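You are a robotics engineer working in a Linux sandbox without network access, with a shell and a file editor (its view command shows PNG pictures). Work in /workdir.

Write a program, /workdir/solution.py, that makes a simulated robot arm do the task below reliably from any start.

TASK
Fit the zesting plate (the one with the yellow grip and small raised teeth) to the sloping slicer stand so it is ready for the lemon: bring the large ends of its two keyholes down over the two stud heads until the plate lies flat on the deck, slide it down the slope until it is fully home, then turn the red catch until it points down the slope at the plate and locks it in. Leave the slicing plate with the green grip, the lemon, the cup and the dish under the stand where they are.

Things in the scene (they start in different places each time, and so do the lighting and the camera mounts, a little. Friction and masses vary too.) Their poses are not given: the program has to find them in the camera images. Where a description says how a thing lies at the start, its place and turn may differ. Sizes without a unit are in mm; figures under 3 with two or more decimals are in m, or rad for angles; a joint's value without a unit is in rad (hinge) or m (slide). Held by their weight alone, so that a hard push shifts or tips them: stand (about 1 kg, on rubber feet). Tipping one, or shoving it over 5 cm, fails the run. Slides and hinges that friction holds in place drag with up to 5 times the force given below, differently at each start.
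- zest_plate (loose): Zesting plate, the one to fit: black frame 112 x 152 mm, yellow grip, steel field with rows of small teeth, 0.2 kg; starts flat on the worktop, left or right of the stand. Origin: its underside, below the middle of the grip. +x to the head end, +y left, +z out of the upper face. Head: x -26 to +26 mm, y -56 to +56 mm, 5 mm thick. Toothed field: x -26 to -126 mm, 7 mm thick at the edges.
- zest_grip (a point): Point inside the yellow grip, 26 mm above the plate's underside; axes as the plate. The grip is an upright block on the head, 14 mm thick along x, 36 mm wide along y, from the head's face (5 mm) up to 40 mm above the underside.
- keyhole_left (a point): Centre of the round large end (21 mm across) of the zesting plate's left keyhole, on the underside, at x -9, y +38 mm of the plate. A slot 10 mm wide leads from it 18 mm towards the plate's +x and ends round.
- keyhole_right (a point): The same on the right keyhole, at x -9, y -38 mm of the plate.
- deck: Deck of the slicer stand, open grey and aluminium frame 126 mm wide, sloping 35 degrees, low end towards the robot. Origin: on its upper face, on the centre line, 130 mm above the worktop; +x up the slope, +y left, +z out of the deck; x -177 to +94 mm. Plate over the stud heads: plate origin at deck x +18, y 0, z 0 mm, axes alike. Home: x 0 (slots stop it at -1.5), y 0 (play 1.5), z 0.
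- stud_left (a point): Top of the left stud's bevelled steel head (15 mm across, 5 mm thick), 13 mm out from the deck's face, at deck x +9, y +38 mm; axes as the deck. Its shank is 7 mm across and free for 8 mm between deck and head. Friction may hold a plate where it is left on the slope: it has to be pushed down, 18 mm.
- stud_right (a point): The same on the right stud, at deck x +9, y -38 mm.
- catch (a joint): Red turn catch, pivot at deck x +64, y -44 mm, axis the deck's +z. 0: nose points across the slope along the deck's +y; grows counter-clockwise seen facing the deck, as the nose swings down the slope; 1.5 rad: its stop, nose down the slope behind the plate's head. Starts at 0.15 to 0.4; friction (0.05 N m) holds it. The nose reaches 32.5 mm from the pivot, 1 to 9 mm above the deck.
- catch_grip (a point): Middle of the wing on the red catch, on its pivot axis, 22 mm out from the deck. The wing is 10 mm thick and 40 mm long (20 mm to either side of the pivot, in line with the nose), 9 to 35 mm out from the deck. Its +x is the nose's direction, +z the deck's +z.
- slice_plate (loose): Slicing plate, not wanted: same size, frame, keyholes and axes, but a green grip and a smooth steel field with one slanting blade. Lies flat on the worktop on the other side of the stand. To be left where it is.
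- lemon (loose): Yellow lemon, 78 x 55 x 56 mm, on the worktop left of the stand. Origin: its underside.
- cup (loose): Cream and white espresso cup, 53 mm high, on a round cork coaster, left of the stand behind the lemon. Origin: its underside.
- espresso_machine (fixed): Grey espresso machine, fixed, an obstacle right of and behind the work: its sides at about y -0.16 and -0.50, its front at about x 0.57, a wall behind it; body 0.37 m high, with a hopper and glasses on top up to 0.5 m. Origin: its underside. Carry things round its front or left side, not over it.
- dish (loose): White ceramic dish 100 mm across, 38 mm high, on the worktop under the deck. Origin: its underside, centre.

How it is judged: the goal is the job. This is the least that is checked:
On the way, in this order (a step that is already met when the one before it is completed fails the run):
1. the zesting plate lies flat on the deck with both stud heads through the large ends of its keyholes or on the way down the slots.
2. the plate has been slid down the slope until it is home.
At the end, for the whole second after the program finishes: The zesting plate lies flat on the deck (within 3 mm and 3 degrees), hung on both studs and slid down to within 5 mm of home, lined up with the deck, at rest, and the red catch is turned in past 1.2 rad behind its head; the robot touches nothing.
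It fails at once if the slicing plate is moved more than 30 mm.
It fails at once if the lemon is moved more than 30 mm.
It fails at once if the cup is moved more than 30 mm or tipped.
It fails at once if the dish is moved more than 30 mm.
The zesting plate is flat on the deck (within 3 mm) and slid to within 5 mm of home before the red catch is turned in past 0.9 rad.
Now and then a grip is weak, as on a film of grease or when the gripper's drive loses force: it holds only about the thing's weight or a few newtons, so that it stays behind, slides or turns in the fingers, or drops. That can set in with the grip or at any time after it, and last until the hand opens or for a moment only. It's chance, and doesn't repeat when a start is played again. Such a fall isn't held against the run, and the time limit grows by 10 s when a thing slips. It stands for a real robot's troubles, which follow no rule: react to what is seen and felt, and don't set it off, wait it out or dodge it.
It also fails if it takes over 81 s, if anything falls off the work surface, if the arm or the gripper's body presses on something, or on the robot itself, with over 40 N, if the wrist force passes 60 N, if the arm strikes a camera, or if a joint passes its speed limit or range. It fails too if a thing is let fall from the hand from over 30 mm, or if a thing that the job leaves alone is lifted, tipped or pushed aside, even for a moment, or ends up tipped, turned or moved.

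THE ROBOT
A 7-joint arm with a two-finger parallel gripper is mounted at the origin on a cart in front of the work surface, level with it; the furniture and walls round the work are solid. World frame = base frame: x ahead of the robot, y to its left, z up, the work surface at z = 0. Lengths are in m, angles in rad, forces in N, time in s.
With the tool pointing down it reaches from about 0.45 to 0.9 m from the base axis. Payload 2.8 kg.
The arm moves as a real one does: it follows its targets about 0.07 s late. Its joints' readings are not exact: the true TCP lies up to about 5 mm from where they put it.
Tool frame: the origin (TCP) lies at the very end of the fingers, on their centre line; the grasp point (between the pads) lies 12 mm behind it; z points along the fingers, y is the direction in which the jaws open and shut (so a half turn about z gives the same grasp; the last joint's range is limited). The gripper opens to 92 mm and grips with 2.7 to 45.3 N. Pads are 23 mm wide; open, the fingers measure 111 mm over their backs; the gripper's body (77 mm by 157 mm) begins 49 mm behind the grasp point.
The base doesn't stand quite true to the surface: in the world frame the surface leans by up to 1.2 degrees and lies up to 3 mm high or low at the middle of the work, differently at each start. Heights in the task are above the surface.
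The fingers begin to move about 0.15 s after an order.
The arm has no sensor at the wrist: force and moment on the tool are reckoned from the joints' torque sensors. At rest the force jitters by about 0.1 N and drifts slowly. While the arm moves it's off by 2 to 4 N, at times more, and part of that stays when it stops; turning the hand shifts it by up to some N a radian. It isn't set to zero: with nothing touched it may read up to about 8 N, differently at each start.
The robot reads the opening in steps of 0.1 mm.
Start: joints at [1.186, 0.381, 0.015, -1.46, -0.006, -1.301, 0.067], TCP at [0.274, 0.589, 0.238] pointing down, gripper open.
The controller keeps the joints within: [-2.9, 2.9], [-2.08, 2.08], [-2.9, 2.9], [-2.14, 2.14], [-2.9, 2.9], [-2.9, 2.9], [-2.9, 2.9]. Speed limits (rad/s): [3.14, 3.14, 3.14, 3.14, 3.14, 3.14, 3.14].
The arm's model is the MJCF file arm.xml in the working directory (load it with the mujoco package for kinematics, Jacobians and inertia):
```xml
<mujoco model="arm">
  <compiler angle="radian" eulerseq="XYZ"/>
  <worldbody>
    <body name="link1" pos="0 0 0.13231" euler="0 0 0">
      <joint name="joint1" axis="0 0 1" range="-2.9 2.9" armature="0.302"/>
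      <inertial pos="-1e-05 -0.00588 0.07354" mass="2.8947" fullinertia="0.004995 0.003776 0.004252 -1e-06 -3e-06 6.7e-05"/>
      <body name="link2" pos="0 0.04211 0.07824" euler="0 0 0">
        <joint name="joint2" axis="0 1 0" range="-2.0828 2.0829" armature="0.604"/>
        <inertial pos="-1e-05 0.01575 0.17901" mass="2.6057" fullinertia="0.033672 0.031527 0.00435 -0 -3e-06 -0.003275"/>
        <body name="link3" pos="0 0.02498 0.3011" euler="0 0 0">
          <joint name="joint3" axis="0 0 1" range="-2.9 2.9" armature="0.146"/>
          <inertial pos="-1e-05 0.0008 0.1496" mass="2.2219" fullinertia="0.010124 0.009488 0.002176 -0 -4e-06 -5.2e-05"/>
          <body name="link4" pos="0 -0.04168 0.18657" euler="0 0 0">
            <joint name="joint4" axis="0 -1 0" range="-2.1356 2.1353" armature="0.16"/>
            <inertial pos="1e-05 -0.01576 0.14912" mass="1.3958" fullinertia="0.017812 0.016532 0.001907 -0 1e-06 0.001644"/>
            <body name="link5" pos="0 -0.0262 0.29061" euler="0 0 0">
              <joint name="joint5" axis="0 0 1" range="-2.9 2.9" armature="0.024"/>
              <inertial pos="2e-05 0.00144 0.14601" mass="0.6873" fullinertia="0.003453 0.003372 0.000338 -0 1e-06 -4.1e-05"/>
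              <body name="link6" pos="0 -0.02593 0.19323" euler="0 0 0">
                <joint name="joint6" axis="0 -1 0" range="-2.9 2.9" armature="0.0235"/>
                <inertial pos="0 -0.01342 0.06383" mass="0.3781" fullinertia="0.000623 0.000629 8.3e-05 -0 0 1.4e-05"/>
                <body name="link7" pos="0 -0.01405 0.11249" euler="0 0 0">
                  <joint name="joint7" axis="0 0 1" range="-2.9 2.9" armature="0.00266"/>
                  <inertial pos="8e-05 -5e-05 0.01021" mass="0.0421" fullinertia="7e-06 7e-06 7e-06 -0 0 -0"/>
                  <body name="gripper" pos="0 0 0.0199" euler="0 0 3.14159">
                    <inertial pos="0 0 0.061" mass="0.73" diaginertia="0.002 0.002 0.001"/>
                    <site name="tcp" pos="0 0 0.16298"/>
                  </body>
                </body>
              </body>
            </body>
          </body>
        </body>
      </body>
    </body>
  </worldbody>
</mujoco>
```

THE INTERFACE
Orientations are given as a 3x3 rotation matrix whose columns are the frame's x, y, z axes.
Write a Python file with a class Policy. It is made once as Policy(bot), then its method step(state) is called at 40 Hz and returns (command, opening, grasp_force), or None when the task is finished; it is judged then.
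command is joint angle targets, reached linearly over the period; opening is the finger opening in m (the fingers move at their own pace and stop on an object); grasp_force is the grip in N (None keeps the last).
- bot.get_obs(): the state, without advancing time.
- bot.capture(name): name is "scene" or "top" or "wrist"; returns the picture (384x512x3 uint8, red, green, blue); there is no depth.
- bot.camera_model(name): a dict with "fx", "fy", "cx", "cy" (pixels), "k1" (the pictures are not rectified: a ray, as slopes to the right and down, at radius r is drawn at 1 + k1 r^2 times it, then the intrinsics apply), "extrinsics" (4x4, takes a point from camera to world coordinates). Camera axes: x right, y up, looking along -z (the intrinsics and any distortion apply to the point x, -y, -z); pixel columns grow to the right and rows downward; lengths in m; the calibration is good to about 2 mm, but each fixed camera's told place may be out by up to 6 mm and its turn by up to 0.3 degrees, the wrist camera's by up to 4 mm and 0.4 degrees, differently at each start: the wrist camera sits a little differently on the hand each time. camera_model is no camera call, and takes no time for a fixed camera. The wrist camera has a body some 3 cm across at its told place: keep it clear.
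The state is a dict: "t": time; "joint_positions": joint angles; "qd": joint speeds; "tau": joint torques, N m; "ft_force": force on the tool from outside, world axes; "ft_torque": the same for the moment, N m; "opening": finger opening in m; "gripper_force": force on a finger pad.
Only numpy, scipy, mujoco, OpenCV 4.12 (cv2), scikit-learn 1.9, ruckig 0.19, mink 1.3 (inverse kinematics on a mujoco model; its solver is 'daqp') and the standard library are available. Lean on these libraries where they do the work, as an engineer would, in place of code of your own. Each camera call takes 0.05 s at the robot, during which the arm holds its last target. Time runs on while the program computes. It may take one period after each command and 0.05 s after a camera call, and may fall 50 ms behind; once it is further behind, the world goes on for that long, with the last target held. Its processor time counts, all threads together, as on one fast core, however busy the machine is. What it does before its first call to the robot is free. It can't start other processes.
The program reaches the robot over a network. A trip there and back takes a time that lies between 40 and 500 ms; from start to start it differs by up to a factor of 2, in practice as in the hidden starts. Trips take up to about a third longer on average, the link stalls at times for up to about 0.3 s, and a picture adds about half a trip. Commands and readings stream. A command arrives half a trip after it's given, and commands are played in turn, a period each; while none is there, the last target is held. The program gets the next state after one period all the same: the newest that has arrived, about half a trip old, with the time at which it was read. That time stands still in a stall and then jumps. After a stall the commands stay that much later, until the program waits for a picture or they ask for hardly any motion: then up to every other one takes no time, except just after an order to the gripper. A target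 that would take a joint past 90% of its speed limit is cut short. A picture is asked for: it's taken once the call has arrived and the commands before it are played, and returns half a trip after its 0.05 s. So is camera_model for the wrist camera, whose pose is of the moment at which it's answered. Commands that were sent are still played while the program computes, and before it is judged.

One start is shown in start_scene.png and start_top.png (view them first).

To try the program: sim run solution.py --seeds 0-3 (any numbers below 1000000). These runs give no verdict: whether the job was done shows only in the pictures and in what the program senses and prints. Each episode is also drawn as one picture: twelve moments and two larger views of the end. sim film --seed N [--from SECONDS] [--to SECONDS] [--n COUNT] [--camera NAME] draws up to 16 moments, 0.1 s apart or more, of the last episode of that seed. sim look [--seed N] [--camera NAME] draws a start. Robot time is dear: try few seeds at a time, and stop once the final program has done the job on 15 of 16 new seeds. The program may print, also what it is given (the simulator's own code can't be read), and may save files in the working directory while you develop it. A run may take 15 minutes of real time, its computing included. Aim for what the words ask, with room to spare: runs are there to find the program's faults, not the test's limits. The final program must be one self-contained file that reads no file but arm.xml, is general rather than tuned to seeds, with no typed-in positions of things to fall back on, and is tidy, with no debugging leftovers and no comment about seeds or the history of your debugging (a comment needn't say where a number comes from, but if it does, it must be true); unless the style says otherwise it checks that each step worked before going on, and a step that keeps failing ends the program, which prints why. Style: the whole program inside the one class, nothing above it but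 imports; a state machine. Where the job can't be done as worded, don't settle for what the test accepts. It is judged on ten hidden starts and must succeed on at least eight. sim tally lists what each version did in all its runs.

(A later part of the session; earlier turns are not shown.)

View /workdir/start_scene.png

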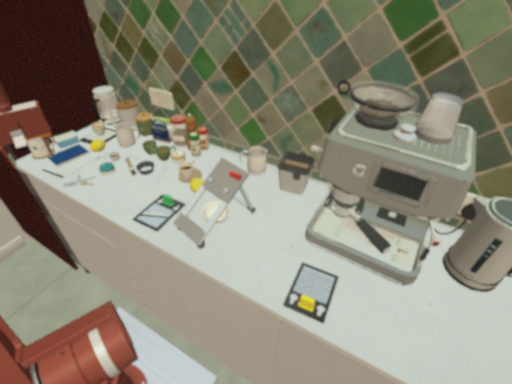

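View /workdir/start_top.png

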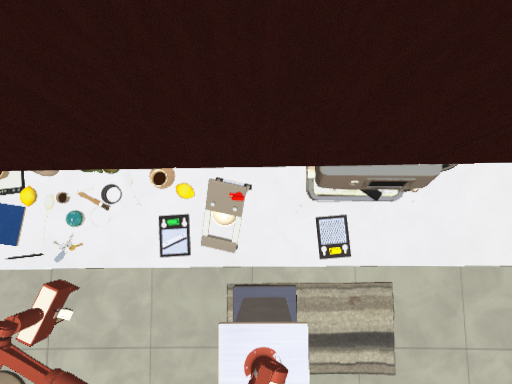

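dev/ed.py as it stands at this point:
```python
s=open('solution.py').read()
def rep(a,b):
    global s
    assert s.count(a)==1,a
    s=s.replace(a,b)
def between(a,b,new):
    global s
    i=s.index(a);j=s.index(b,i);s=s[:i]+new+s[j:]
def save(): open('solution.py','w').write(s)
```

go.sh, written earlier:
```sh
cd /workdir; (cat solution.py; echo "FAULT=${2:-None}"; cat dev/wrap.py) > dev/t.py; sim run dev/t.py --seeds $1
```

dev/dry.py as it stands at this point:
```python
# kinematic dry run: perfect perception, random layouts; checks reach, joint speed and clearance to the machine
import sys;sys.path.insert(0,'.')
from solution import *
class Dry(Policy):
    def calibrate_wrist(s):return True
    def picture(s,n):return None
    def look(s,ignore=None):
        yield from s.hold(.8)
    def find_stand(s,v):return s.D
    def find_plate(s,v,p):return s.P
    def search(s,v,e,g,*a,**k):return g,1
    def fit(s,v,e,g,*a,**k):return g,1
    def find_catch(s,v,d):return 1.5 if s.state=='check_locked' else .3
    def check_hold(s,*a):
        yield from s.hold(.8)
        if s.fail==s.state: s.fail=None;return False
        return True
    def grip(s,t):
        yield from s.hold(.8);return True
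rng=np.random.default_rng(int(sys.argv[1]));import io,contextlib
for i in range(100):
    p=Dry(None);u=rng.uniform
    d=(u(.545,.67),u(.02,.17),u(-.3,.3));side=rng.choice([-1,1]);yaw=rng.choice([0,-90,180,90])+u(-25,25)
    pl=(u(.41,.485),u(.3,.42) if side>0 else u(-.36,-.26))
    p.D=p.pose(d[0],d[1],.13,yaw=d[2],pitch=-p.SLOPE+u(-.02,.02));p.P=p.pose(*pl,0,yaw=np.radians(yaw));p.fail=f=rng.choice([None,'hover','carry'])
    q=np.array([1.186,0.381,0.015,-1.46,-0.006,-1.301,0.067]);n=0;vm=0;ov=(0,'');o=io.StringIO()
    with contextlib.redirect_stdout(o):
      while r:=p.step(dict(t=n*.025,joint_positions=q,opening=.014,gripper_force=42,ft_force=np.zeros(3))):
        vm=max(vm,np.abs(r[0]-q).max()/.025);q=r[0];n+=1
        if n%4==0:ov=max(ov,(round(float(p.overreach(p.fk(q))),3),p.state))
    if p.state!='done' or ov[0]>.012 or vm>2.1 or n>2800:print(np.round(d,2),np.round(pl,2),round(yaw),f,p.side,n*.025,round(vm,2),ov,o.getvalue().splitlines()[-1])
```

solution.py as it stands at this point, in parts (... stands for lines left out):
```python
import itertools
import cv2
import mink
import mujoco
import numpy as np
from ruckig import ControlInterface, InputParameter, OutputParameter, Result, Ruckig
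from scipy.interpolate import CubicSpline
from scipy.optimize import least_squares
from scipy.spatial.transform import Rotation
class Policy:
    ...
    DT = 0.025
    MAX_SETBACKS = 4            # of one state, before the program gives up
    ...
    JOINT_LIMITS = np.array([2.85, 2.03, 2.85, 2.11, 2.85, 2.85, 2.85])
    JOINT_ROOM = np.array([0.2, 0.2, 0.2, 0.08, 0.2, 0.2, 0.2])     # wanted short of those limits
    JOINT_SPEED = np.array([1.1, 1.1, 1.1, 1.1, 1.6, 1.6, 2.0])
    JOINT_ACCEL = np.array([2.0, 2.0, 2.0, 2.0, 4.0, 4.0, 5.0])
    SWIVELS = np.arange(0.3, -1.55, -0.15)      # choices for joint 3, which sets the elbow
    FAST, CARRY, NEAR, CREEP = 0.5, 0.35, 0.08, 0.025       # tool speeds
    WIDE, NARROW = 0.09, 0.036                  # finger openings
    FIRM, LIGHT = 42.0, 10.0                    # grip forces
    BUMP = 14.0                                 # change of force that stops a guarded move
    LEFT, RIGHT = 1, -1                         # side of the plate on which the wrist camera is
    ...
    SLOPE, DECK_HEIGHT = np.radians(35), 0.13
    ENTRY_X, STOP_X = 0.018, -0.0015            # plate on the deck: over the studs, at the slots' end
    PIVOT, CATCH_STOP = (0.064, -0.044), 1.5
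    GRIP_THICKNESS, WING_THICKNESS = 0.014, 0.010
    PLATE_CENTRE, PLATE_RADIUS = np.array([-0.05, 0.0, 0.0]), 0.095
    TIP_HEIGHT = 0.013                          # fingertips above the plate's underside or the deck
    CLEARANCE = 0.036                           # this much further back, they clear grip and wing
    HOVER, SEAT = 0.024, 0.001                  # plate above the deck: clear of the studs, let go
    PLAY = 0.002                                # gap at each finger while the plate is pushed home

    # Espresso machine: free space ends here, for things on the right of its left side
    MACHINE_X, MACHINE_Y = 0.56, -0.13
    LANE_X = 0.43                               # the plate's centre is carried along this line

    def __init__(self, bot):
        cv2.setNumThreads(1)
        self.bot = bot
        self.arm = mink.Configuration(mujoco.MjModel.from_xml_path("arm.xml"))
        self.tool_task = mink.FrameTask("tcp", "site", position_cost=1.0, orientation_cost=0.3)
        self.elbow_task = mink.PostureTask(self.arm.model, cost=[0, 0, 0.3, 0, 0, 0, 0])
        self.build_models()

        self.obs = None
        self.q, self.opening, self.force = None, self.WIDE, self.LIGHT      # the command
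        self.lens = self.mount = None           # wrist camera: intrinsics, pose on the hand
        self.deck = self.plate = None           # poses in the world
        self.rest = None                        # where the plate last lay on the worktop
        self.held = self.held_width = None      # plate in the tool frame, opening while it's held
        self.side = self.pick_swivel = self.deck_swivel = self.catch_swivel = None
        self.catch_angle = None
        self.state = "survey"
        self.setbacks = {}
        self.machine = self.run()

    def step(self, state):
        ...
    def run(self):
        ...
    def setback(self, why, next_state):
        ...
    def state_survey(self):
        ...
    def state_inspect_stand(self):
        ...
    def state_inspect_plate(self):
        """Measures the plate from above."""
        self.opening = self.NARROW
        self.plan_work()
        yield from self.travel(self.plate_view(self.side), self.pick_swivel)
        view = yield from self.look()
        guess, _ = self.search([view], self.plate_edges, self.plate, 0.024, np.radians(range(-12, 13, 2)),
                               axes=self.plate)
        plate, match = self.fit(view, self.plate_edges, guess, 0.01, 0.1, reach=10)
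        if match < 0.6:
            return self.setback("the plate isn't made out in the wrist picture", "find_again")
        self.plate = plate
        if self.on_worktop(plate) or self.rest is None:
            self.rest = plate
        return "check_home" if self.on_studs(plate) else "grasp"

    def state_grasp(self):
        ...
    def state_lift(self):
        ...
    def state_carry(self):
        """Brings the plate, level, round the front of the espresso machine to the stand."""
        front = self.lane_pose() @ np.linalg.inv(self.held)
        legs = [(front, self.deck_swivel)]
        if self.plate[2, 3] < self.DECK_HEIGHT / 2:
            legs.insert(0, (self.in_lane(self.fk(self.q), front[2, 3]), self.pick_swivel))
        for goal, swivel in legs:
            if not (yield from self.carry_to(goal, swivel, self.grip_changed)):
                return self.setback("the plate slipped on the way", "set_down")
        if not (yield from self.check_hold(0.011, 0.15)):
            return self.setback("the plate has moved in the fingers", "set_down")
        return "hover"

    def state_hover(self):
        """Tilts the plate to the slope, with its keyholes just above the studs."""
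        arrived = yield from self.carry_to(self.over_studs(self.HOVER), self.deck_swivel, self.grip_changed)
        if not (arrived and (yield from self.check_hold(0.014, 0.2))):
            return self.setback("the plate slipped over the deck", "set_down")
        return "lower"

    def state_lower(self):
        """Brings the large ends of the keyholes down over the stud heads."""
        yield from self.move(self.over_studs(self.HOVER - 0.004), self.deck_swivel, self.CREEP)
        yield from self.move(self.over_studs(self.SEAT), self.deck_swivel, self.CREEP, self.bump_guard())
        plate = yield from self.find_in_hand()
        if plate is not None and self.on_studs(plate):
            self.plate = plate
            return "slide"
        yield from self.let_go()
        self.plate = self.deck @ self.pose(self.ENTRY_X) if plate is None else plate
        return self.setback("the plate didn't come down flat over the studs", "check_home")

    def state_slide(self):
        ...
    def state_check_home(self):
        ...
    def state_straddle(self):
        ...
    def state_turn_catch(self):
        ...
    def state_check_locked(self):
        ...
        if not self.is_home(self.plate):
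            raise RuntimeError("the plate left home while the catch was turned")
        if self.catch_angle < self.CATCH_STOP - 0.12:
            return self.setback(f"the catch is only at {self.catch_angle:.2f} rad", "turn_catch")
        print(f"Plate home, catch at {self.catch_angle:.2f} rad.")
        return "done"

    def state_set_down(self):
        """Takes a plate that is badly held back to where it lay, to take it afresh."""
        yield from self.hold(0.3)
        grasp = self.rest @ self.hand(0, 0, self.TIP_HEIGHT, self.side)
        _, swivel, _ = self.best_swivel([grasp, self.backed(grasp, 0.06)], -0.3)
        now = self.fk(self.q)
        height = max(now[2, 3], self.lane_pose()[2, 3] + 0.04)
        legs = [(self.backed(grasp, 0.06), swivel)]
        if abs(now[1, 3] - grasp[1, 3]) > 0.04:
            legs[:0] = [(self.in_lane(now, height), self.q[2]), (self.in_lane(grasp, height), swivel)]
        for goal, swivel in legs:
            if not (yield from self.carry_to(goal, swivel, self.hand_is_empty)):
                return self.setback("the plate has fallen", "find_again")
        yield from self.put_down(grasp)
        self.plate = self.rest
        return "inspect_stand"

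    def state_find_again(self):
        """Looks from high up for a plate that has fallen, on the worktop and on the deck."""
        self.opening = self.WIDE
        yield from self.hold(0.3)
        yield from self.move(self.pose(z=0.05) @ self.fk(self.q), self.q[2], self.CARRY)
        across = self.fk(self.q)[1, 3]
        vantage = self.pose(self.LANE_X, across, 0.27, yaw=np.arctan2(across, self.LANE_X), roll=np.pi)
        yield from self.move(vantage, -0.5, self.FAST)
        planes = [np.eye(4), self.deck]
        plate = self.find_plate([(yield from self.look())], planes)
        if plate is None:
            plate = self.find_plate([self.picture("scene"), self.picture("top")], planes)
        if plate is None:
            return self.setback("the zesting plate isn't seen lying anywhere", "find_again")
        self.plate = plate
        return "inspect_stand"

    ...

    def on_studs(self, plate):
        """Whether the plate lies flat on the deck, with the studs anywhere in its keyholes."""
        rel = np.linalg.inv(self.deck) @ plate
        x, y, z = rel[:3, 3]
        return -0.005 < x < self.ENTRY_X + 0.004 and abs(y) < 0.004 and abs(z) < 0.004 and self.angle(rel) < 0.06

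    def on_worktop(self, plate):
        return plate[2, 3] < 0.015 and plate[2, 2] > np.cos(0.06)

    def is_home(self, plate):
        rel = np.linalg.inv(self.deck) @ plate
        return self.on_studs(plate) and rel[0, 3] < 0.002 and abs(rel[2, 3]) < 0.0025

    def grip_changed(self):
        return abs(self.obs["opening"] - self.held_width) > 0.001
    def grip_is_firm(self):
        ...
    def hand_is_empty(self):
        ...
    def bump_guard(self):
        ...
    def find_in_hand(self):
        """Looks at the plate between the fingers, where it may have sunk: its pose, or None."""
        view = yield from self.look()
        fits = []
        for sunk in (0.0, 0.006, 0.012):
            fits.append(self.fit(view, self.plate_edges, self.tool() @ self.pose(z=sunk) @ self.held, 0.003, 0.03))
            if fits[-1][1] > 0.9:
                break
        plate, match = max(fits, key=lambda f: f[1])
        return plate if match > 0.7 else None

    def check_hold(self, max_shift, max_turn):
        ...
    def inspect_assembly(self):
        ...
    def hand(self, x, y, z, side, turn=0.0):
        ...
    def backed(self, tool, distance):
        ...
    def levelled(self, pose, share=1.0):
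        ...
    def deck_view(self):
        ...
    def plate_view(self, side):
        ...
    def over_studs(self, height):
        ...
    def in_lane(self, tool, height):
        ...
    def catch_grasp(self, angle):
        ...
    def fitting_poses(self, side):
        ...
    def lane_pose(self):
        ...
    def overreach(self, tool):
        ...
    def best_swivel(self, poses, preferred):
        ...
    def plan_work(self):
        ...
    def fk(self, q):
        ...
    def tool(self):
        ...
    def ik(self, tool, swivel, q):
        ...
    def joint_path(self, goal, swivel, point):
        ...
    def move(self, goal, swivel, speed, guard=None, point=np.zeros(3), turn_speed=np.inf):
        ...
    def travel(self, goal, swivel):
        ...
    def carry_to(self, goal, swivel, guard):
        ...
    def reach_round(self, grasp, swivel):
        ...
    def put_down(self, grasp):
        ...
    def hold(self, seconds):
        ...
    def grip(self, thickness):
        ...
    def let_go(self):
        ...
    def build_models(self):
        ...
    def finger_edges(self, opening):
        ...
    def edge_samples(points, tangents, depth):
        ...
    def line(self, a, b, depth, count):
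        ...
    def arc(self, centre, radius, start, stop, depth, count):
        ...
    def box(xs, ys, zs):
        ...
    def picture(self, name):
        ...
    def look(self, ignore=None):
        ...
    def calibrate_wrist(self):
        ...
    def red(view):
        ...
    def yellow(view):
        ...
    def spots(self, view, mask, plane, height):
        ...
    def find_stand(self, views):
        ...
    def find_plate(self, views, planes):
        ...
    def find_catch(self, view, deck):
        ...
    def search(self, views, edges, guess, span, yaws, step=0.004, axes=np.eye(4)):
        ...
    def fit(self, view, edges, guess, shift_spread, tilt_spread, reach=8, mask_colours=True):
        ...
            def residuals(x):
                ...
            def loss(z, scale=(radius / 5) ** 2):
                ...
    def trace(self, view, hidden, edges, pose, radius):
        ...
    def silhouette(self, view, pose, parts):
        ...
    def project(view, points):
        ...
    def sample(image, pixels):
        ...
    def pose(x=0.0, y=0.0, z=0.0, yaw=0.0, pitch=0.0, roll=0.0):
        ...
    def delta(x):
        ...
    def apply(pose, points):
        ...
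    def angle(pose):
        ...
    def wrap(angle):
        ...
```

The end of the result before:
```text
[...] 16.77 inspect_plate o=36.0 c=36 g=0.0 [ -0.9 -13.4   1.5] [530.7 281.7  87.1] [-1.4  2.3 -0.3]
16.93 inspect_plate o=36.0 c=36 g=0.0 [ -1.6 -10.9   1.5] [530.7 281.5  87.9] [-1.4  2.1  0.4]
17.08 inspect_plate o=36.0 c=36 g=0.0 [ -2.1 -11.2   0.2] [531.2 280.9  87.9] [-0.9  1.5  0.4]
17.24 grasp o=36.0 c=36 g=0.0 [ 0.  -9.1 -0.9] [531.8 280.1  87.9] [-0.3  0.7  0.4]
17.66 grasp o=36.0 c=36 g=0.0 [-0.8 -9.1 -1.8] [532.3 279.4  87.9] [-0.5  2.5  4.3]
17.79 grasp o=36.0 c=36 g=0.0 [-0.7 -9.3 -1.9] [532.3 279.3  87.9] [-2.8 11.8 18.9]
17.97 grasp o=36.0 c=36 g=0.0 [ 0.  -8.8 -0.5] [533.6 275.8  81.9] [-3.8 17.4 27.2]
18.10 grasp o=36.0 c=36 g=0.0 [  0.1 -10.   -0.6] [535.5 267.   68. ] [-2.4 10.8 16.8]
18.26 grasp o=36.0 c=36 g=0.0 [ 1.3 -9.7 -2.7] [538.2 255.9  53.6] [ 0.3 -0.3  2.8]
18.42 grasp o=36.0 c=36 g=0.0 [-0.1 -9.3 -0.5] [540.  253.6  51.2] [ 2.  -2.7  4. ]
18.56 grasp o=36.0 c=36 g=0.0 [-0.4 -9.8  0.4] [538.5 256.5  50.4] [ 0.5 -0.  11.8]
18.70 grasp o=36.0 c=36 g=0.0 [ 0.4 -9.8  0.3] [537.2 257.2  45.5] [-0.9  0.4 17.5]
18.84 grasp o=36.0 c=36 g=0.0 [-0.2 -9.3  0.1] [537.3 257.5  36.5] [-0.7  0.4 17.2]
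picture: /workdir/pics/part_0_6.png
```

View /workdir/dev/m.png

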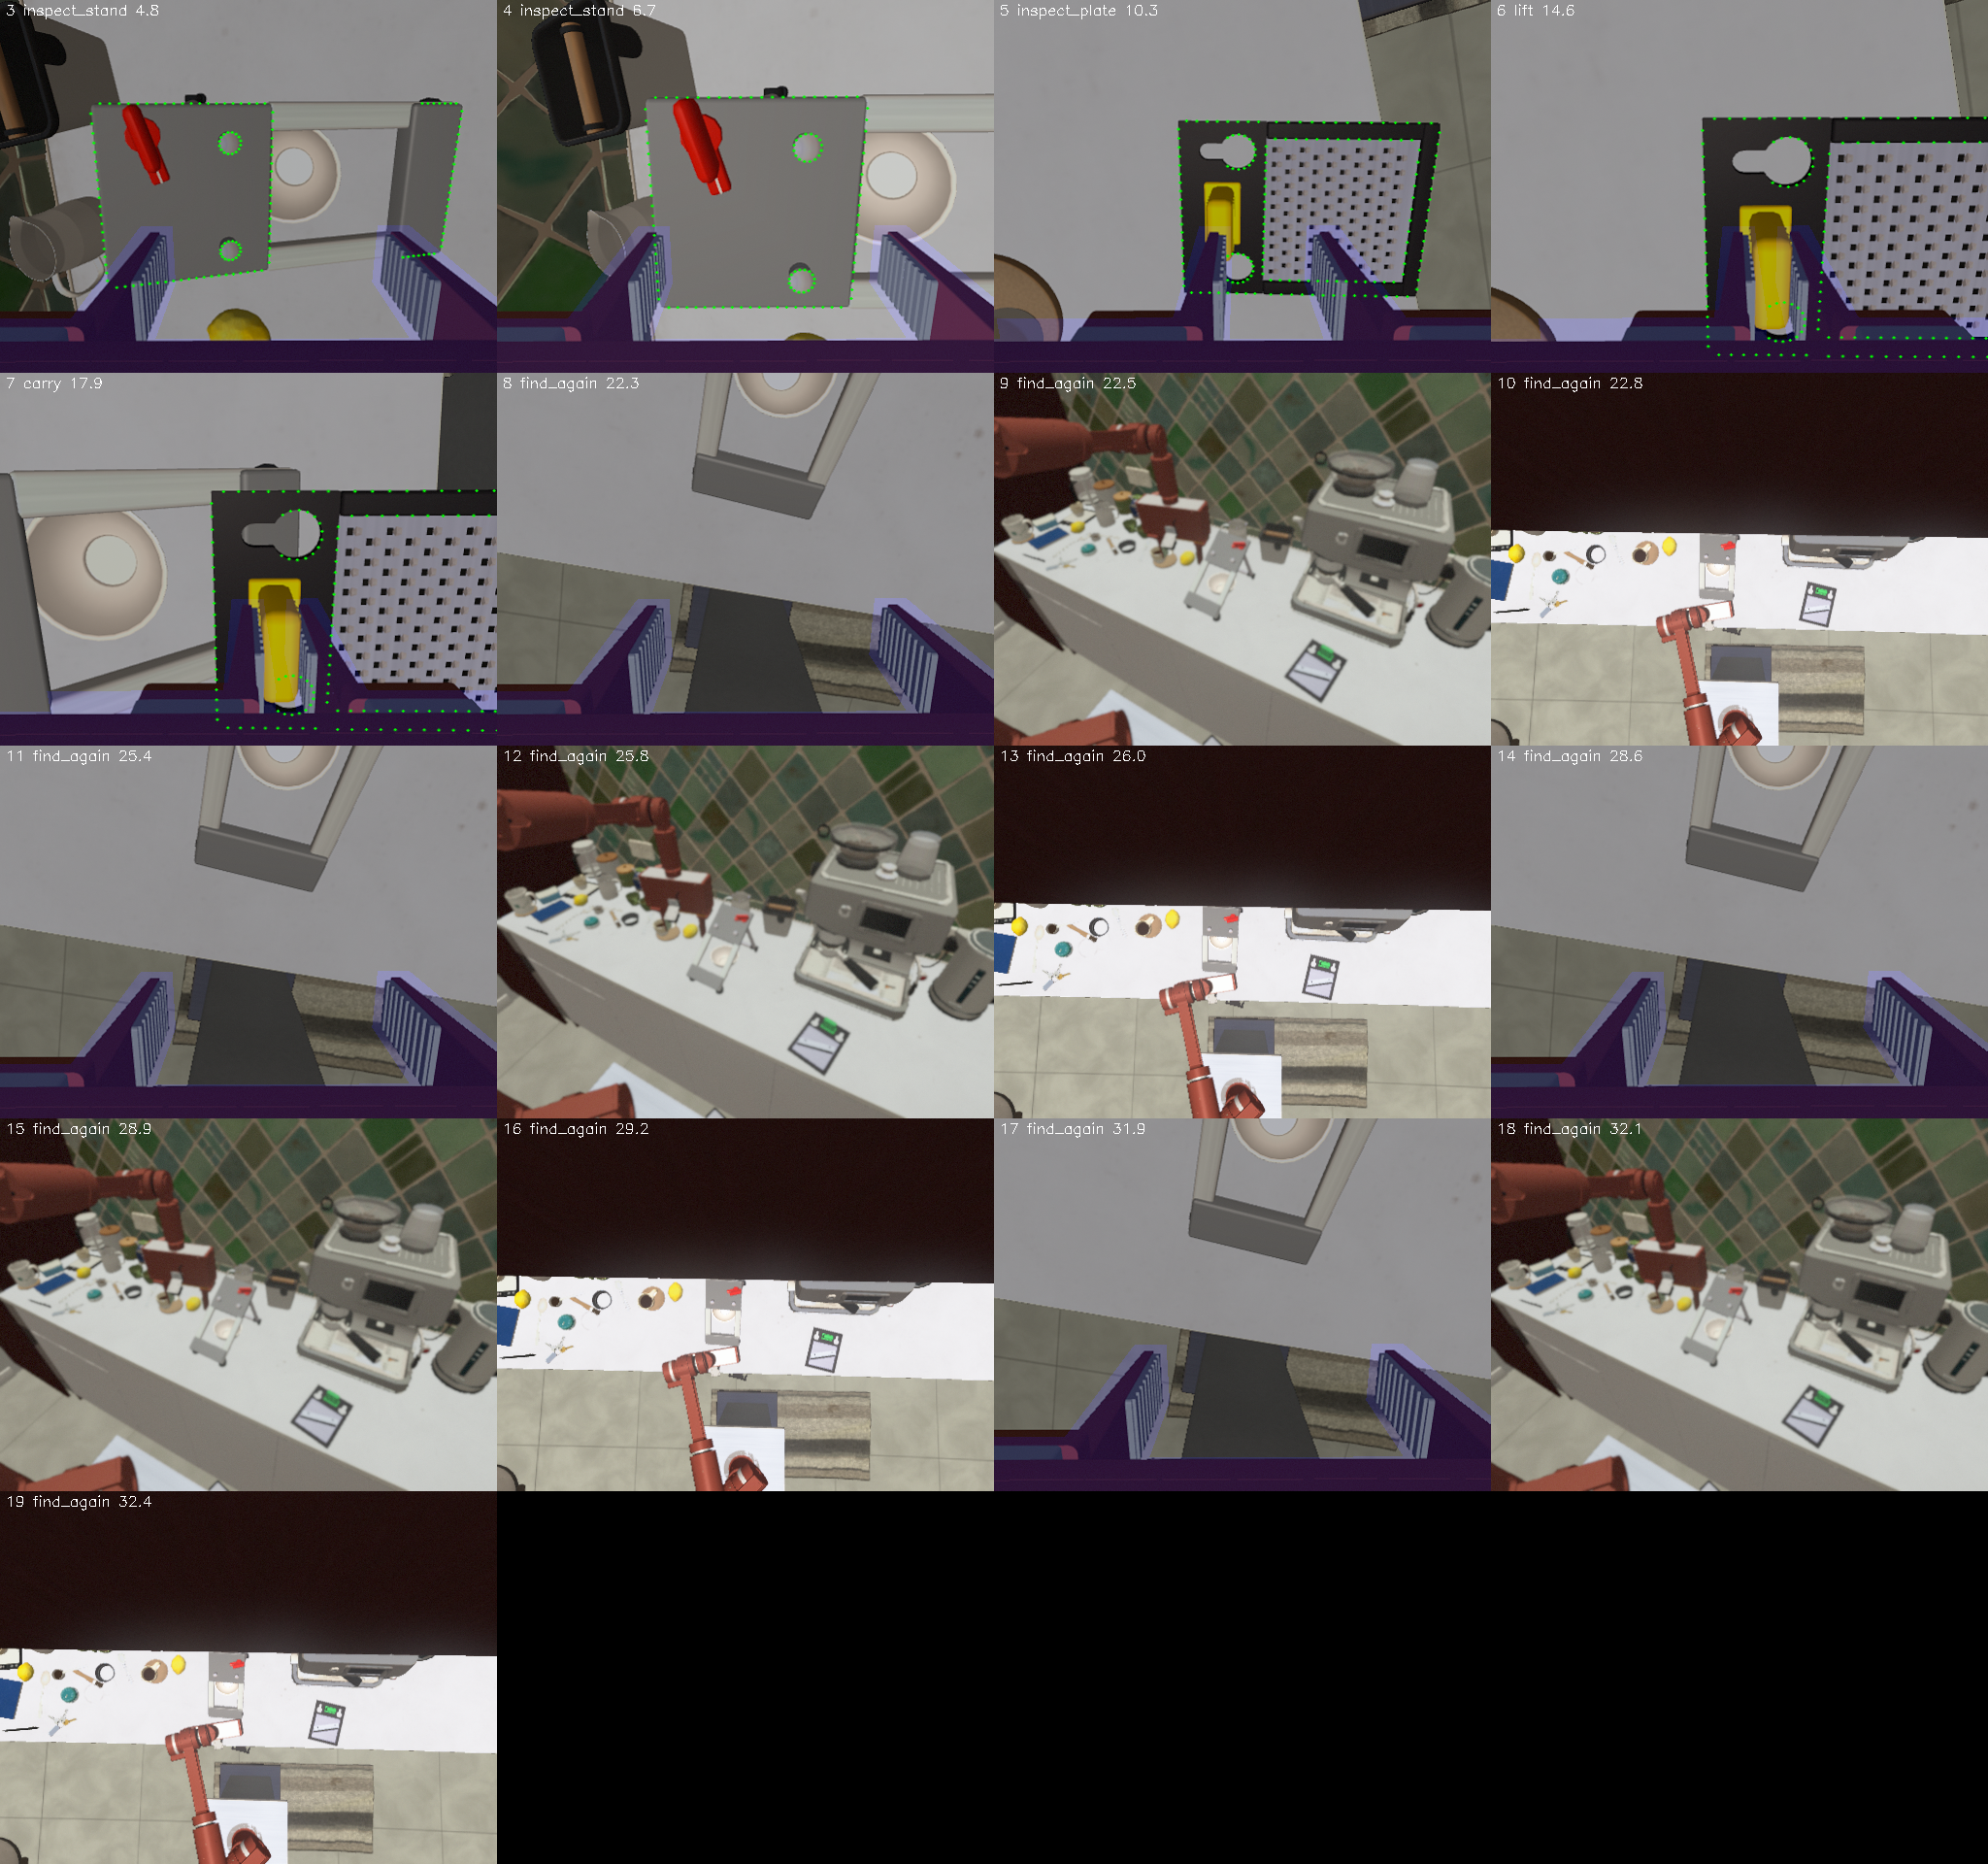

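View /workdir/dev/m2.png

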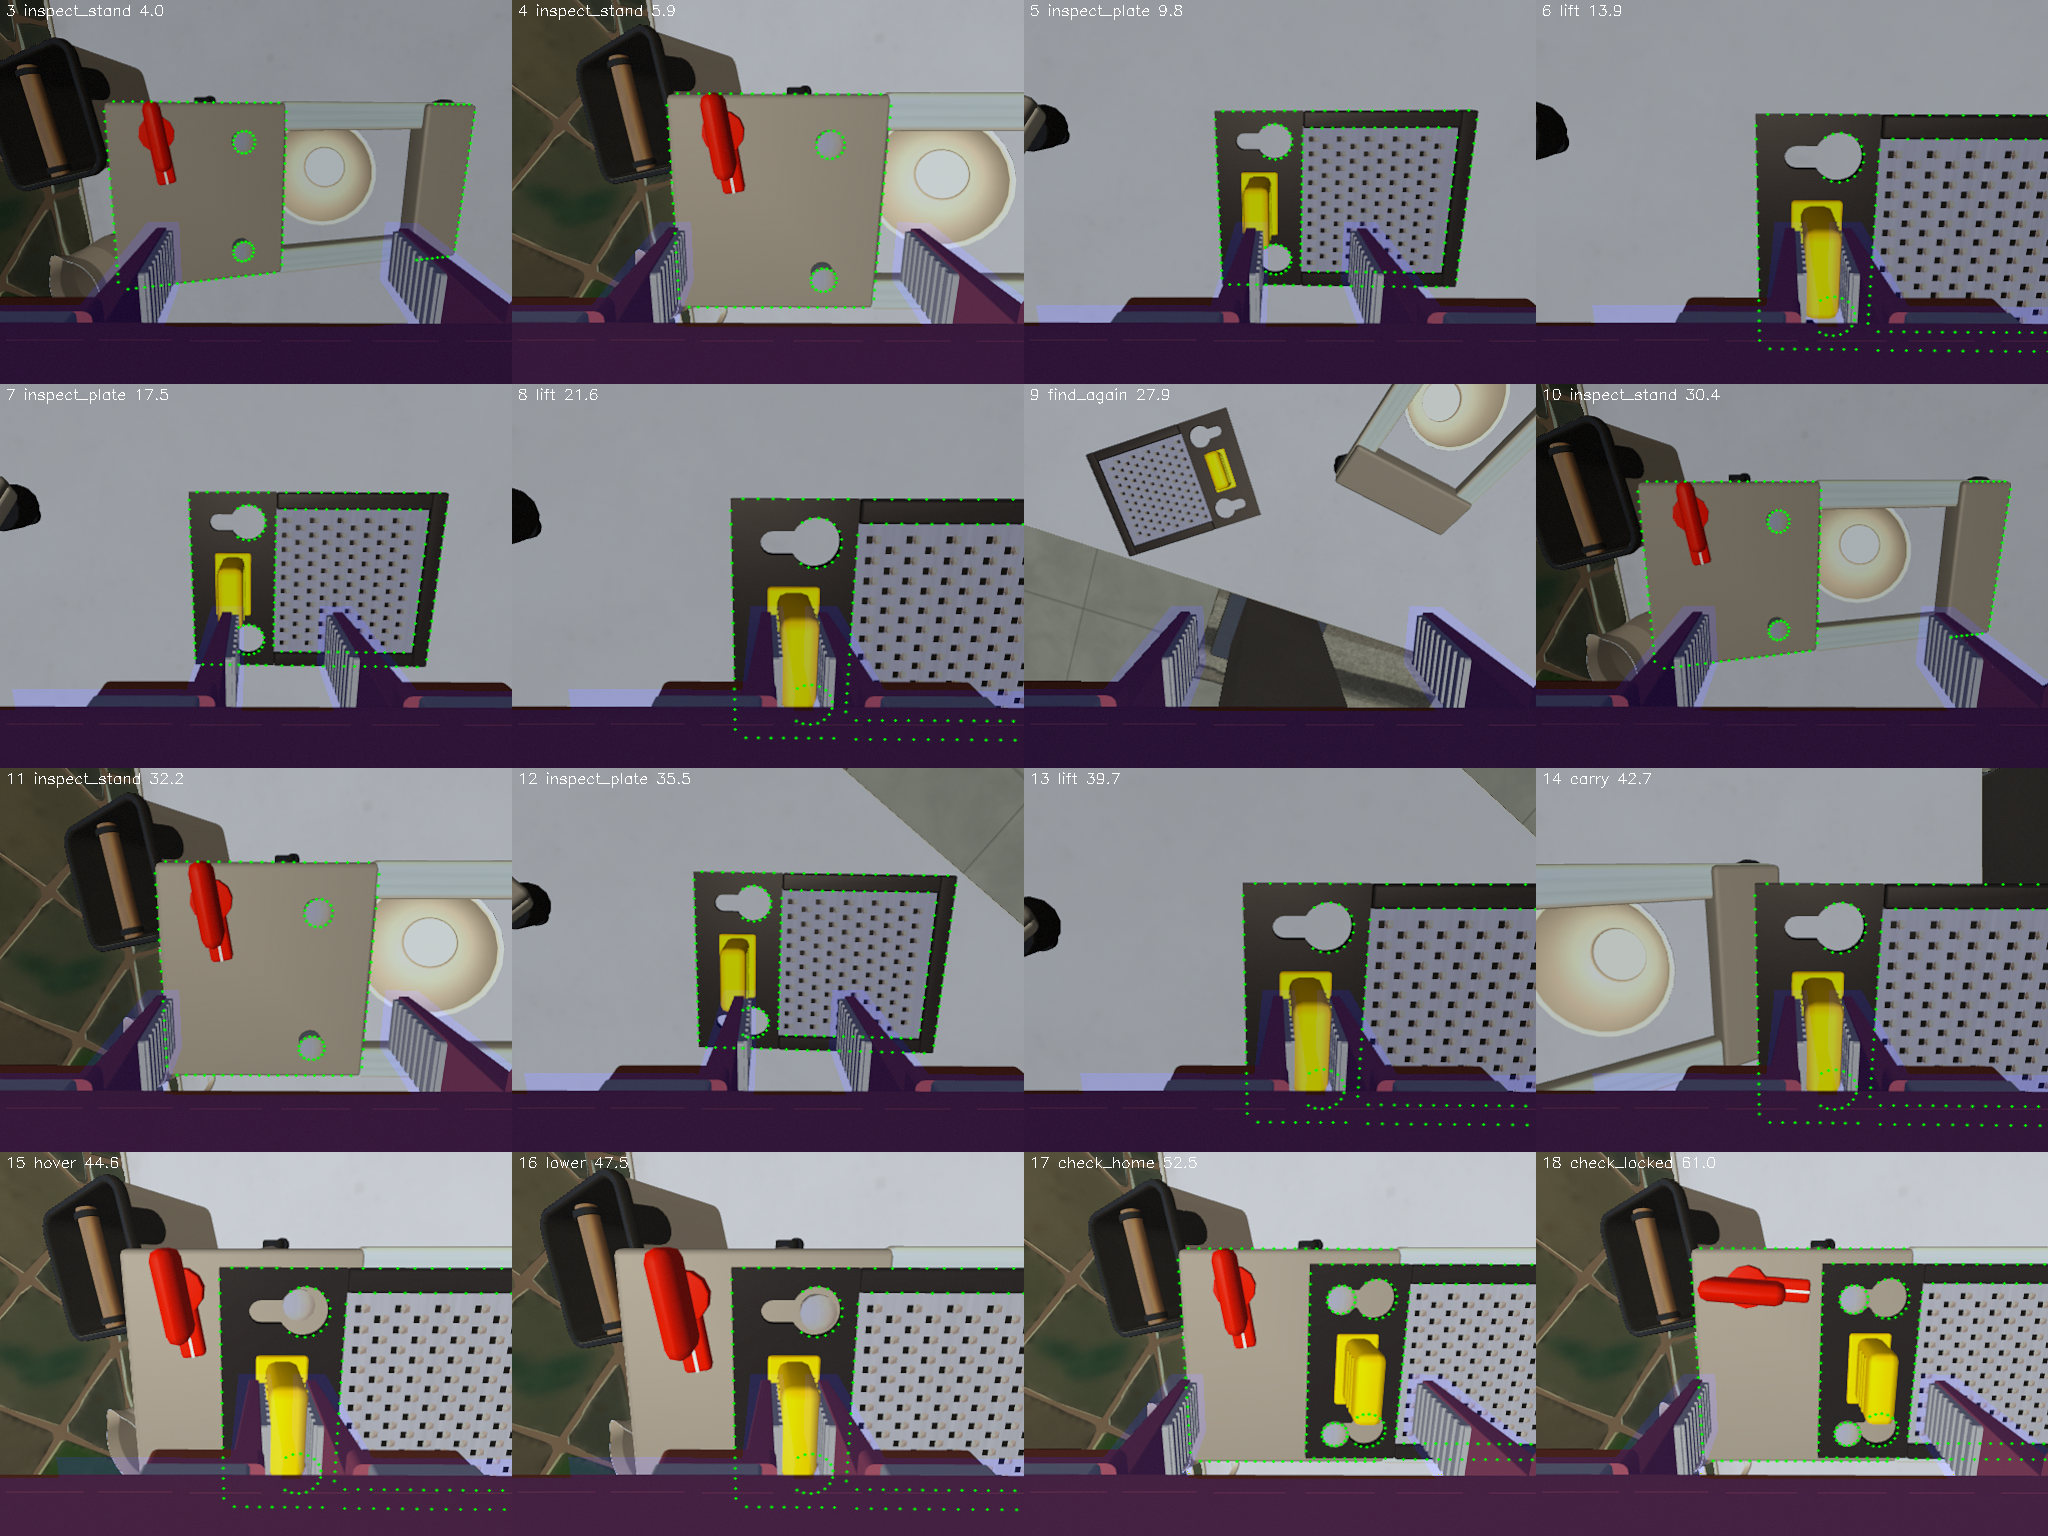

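```bash
cd /workdir; python - <<'E'
import sys;sys.path.insert(0,'dev')
from ed import *
rep("self.rest = None                        # where the plate last lay on the worktop","self.start = None                       # where the plate first lay: that side is free")
rep('''        if self.on_worktop(plate) or self.rest is None:
            self.rest = plate
''','''        if self.start is None:
            self.start = plate
''')
between("    def on_worktop","    def is_home","")
rep("HOVER, SEAT = 0.024, 0.001                  # plate above the deck: clear of the studs, let go","HOVER, LINE_UP, SEAT = 0.03, 0.019, 0.001   # plate above the deck: checked, lined up, let go")
rep("self.over_studs(self.HOVER - 0.004), self.deck_swivel, self.CREEP)","self.over_studs(self.LINE_UP), self.deck_swivel, 2 * self.CREEP)")
between("            if not (yield from self.carry_to(goal, swivel, self.grip_changed)):",'        return "hover"','''            if not (yield from self.carry_to(goal, swivel, lambda: self.grip_changed() or not self.grip_is_firm())):
                return self.setback("the grip gave way", "set_down")
''')
rep("check_hold(0.014, 0.2)","check_hold(0.02, 0.25)")
rep("(0.0, 0.006, 0.012)","(0.0, 0.006, 0.012, 0.018)")
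between("    def state_set_down","    def state_find_again",'''    def state_set_down(self):
        """Lays a plate that is badly held on the nearest free worktop, to take it afresh."""
        if self.hand_is_empty():
            return "find_again"
        now = self.fk(self.q)
        beside = self.in_lane(now, now[2, 3])
        away = np.sign(self.start[1, 3] - self.deck[1, 3])
        across = self.apply(beside @ self.held, self.PLATE_CENTRE)[1]
        gap = np.min(away * (across - self.apply(self.deck, self.box((-177, -60), (-63, 63), (0,)))[:, 1]))
        shortfall = max(self.PLATE_RADIUS + 0.03 - gap, 0.0)
        beside[1, 3] += away * shortfall
        spot = np.linalg.inv(self.start) @ beside
        heading = np.arctan2(spot[1, 0], spot[0, 0]) - self.side * np.pi / 2
        self.plate = self.start @ self.pose(*spot[:2, 3], yaw=heading)
        grasp = self.plate @ self.hand(0, 0, self.TIP_HEIGHT, self.side)
        _, swivel, _ = self.best_swivel([grasp, self.backed(grasp, 0.05), beside], self.q[2])
        for goal in [beside] * (shortfall > 0) + [self.backed(grasp, 0.05)]:
            if not (yield from self.carry_to(goal, swivel, self.hand_is_empty)):
                return self.setback("the plate has fallen", "find_again")
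        yield from self.put_down(grasp)
        return "inspect_stand" if shortfall > 0.03 else "inspect_plate"

''')
rep("for goal in [beside] * (shortfall > 0) + [self.backed(grasp, 0.05)]:","above = self.backed(grasp, 0.05)\n        for goal in (beside, above) if shortfall > 0 else (above,):")
rep('''        above = self.backed(grasp, 0.05)
''','')
rep('''        _, swivel, _ = self.best_swivel([grasp, self.backed(grasp, 0.05), beside], self.q[2])
''','''        above = self.backed(grasp, 0.05)
        _, swivel, _ = self.best_swivel([grasp, above, beside], self.q[2])
''')
rep("vantage = self.pose(self.LANE_X, across, 0.27, yaw=np.arctan2(across, self.LANE_X), roll=np.pi)","vantage = self.pose(self.LANE_X + 0.04, across, 0.27, pitch=-0.26, roll=np.pi)")
save()
s=open('dev/dry.py').read()
s=s.replace("u(.02,.17)","u(.02,.21)").replace("u(.3,.42) if side>0","u(max(.25,d[1]+.2),.45) if side>0").replace("rng.choice([None,'hover','carry'])","rng.choice([None,'hover','carry','drop']);tf=u(.1,3);tc=0")
s=s.replace("opening=.014,gripper_force=42","opening=0 if f=='drop' and tc>tf and p.state in('carry','set_down') and tc<50 else .014,gripper_force=20 if tc>tf and f in('carry','drop') and tc<50 else 42").replace("n+=1\n","n+=1;tc+=.025*(p.state=='carry')+100*(p.state in('inspect_plate','inspect_stand') and tc>0)\n").replace("if s.fail==s.state:","if s.fail==s.state=='hover':")
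s=s.replace("    def grip(s,t):\n","    def grip_changed(s):return False\n    def find_in_hand(s):\n        yield from s.hold(.8);return s.fk(s.q)@s.held\n    def grip(s,t):\n")
open('dev/dry.py','w').write(s)
E
for i in 1 2 3 4; do OMP_NUM_THREADS=1 python dev/dry.py $i > dev/dry$i.txt 2>&1 & done; wait; cat dev/dry?.txt
```

```text
[0.65 0.03 0.11] [ 0.46 -0.33] -94 hover -1 54.400000000000006 1.97 (0.042, 'set_down') Plate home, catch at 1.50 rad.
[ 0.64  0.02 -0.2 ] [ 0.44 -0.27] 182 hover -1 55.7 2.0 (0.036, 'set_down') Plate home, catch at 1.50 rad.
[0.64 0.05 0.19] [ 0.44 -0.34] -83 hover -1 54.725 1.96 (0.022, 'set_down') Plate home, catch at 1.50 rad.
[ 0.63  0.06 -0.15] [ 0.42 -0.26] 16 hover -1 53.6 2.0 (0.013, 'set_down') Plate home, catch at 1.50 rad.
[ 0.64  0.03 -0.13] [ 0.47 -0.34] -16 hover -1 53.875 1.99 (0.027, 'set_down') Plate home, catch at 1.50 rad.
[0.61 0.06 0.14] [ 0.48 -0.32] 174 hover -1 55.925000000000004 2.0 (0.013, 'set_down') Plate home, catch at 1.50 rad.
[ 0.63  0.03 -0.15] [ 0.46 -0.3 ] -102 hover -1 53.35 1.99 (0.022, 'set_down') Plate home, catch at 1.50 rad.
[0.64 0.03 0.06] [ 0.47 -0.27] 8 hover -1 53.425000000000004 1.96 (0.03, 'set_down') Plate home, catch at 1.50 rad.
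[0.66 0.04 0.22] [ 0.43 -0.31] -74 hover -1 55.025000000000006 1.97 (0.033, 'set_down') Plate home, catch at 1.50 rad.
[ 0.63  0.05 -0.29] [ 0.42 -0.28] 193 hover -1 56.5 2.0 (0.015, 'set_down') Plate home, catch at 1.50 rad.
```

```bash
cd /workdir; python - <<'E'
import sys;sys.path.insert(0,'dev')
from ed import *
between("        now = self.fk(self.q)\n        beside","        spot = np","""        now = self.fk(self.q)
        lane = self.in_lane(now, now[2, 3])
        away = np.sign(self.start[1, 3] - self.deck[1, 3])
        across = self.apply(lane @ self.held, self.PLATE_CENTRE)[1]
        gap = np.min(away * (across - self.apply(self.deck, self.box((-177, -60), (-63, 63), (0,)))[:, 1]))
        shortfall = max(self.PLATE_RADIUS + 0.03 - gap, 0.0)
        beside = self.pose(y=away * shortfall) @ lane
""")
rep("""        for goal in (beside, above) if shortfall > 0 else (above,):
            if not""","""        legs = [(above, swivel)]
        if shortfall > 0:
            legs.insert(0, (beside, swivel))
        if now[0, 3] > lane[0, 3] + 0.03 and shortfall > 0:
            legs.insert(0, (lane, self.q[2]))
        for goal, swivel in legs:
            if not""")
save()
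E
for i in 1 2 3 4; do OMP_NUM_THREADS=1 python dev/dry.py $i > dev/dry$i.txt 2>&1 & done; wait; cat dev/dry?.txt
mv dev/r_* dev/old; sh dev/go.sh 6 "('lower',0.1,'drop',.4)"; sh dev/go.sh 8 "('carry',2.0,8.,30)"; sh dev/go.sh 9 "('hover',1.2,'drop',.4)"
```

```text
seed 6: ran (45.83 s, 0.88 s of it while the program computed)
  peaks (forces smoothed over 0.04 s; joint_speed as a share of its limit): {'wrist_N': 30.31, 'joint_speed': 0.63}
  printed:
    23.1 s, lower: the plate didn't come down flat over the studs; next: check_home
    24.4 s, check_home: the plate isn't made out on the deck; next: find_again
    Plate home, catch at 1.50 rad.
    dev/r_500526 side -1 [-0.75 -0.9  -0.9 ]
       plate m=1.00 d [-2.46 -0.13 -1.62] [ 0.2   0.87 -1.27] rel [ 9.43  1.04 -8.16] [-0.21 -0.14  0.02]
       plate m=1.00 d [-4.18  2.63 -0.18] [-0.   -0.05  0.03] rel [-0.93  0.6  -0.86] [0.09 0.24 0.11]
       plate m=1.00 d [ 0.1  -0.15 -0.04] [-0.03  0.17 -0.05] rel [-0.92  0.45 -1.03] [0.08 0.41 0.06]
seed 6 drawn, picture: /workdir/pics/film_17_6.png
1 run
seed 8: ran (74.73 s, 0.77 s of it while the program computed)
  peaks (forces smoothed over 0.04 s; joint_speed as a share of its limit): {'wrist_N': 15.64, 'joint_speed': 0.63}
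  printed:
    18.7 s, lift: the plate didn't come up firmly held; next: inspect_plate
    26.7 s, carry: the grip gave way; next: set_down
    46.0 s, lift: the plate didn't come up firmly held; next: inspect_plate
    Plate home, catch at 1.50 rad.
    dev/r_482177 side -1 [-0.3 -1.5 -1.5]
       plate m=0.99 d [-0.02  0.01  0.05] [0.01 0.13 0.16] rel [17.99  0.07  1.  ] [0.01 0.13 0.17]
       plate m=1.00 d [ 0.29  0.51 -0.62] [ 0.02  0.07 -0.13] rel [-1.21  0.51 -0.62] [ 0.02  0.07 -0.13]
       plate m=1.00 d [ 0.39  1.08 -0.29] [ 0.73 -0.01  0.49] rel [-0.9   1.59 -0.87] [0.64 0.05 0.37]
seed 8 drawn, picture: /workdir/pics/film_18_8.png
1 run
seed 9: ran (45.26 s, 0.88 s of it while the program computed)
  peaks (forces smoothed over 0.04 s; joint_speed as a share of its limit): {'wrist_N': 10.14, 'joint_speed': 0.63}
  printed:
    20.8 s, hover: the plate slipped over the deck; next: set_down
    21.1 s, set_down: the plate has fallen; next: find_again
    Plate home, catch at 1.49 rad.
    dev/r_488279 side -1 [-1.5 -1.5 -1.5]
       plate m=1.00 d [-0.03 -0.98  0.31] [-0.1  -0.05 -0.19] rel [-0.9   0.29 -0.67] [-0.08  0.14 -0.27]
       plate m=1.00 d [-3.94  0.02 -0.12] [-0.02  0.1   0.09] rel [-0.98  0.18 -0.77] [ 0.    0.23 -0.18]
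seed 9 drawn, picture: /workdir/pics/film_19_9.png
1 run
```

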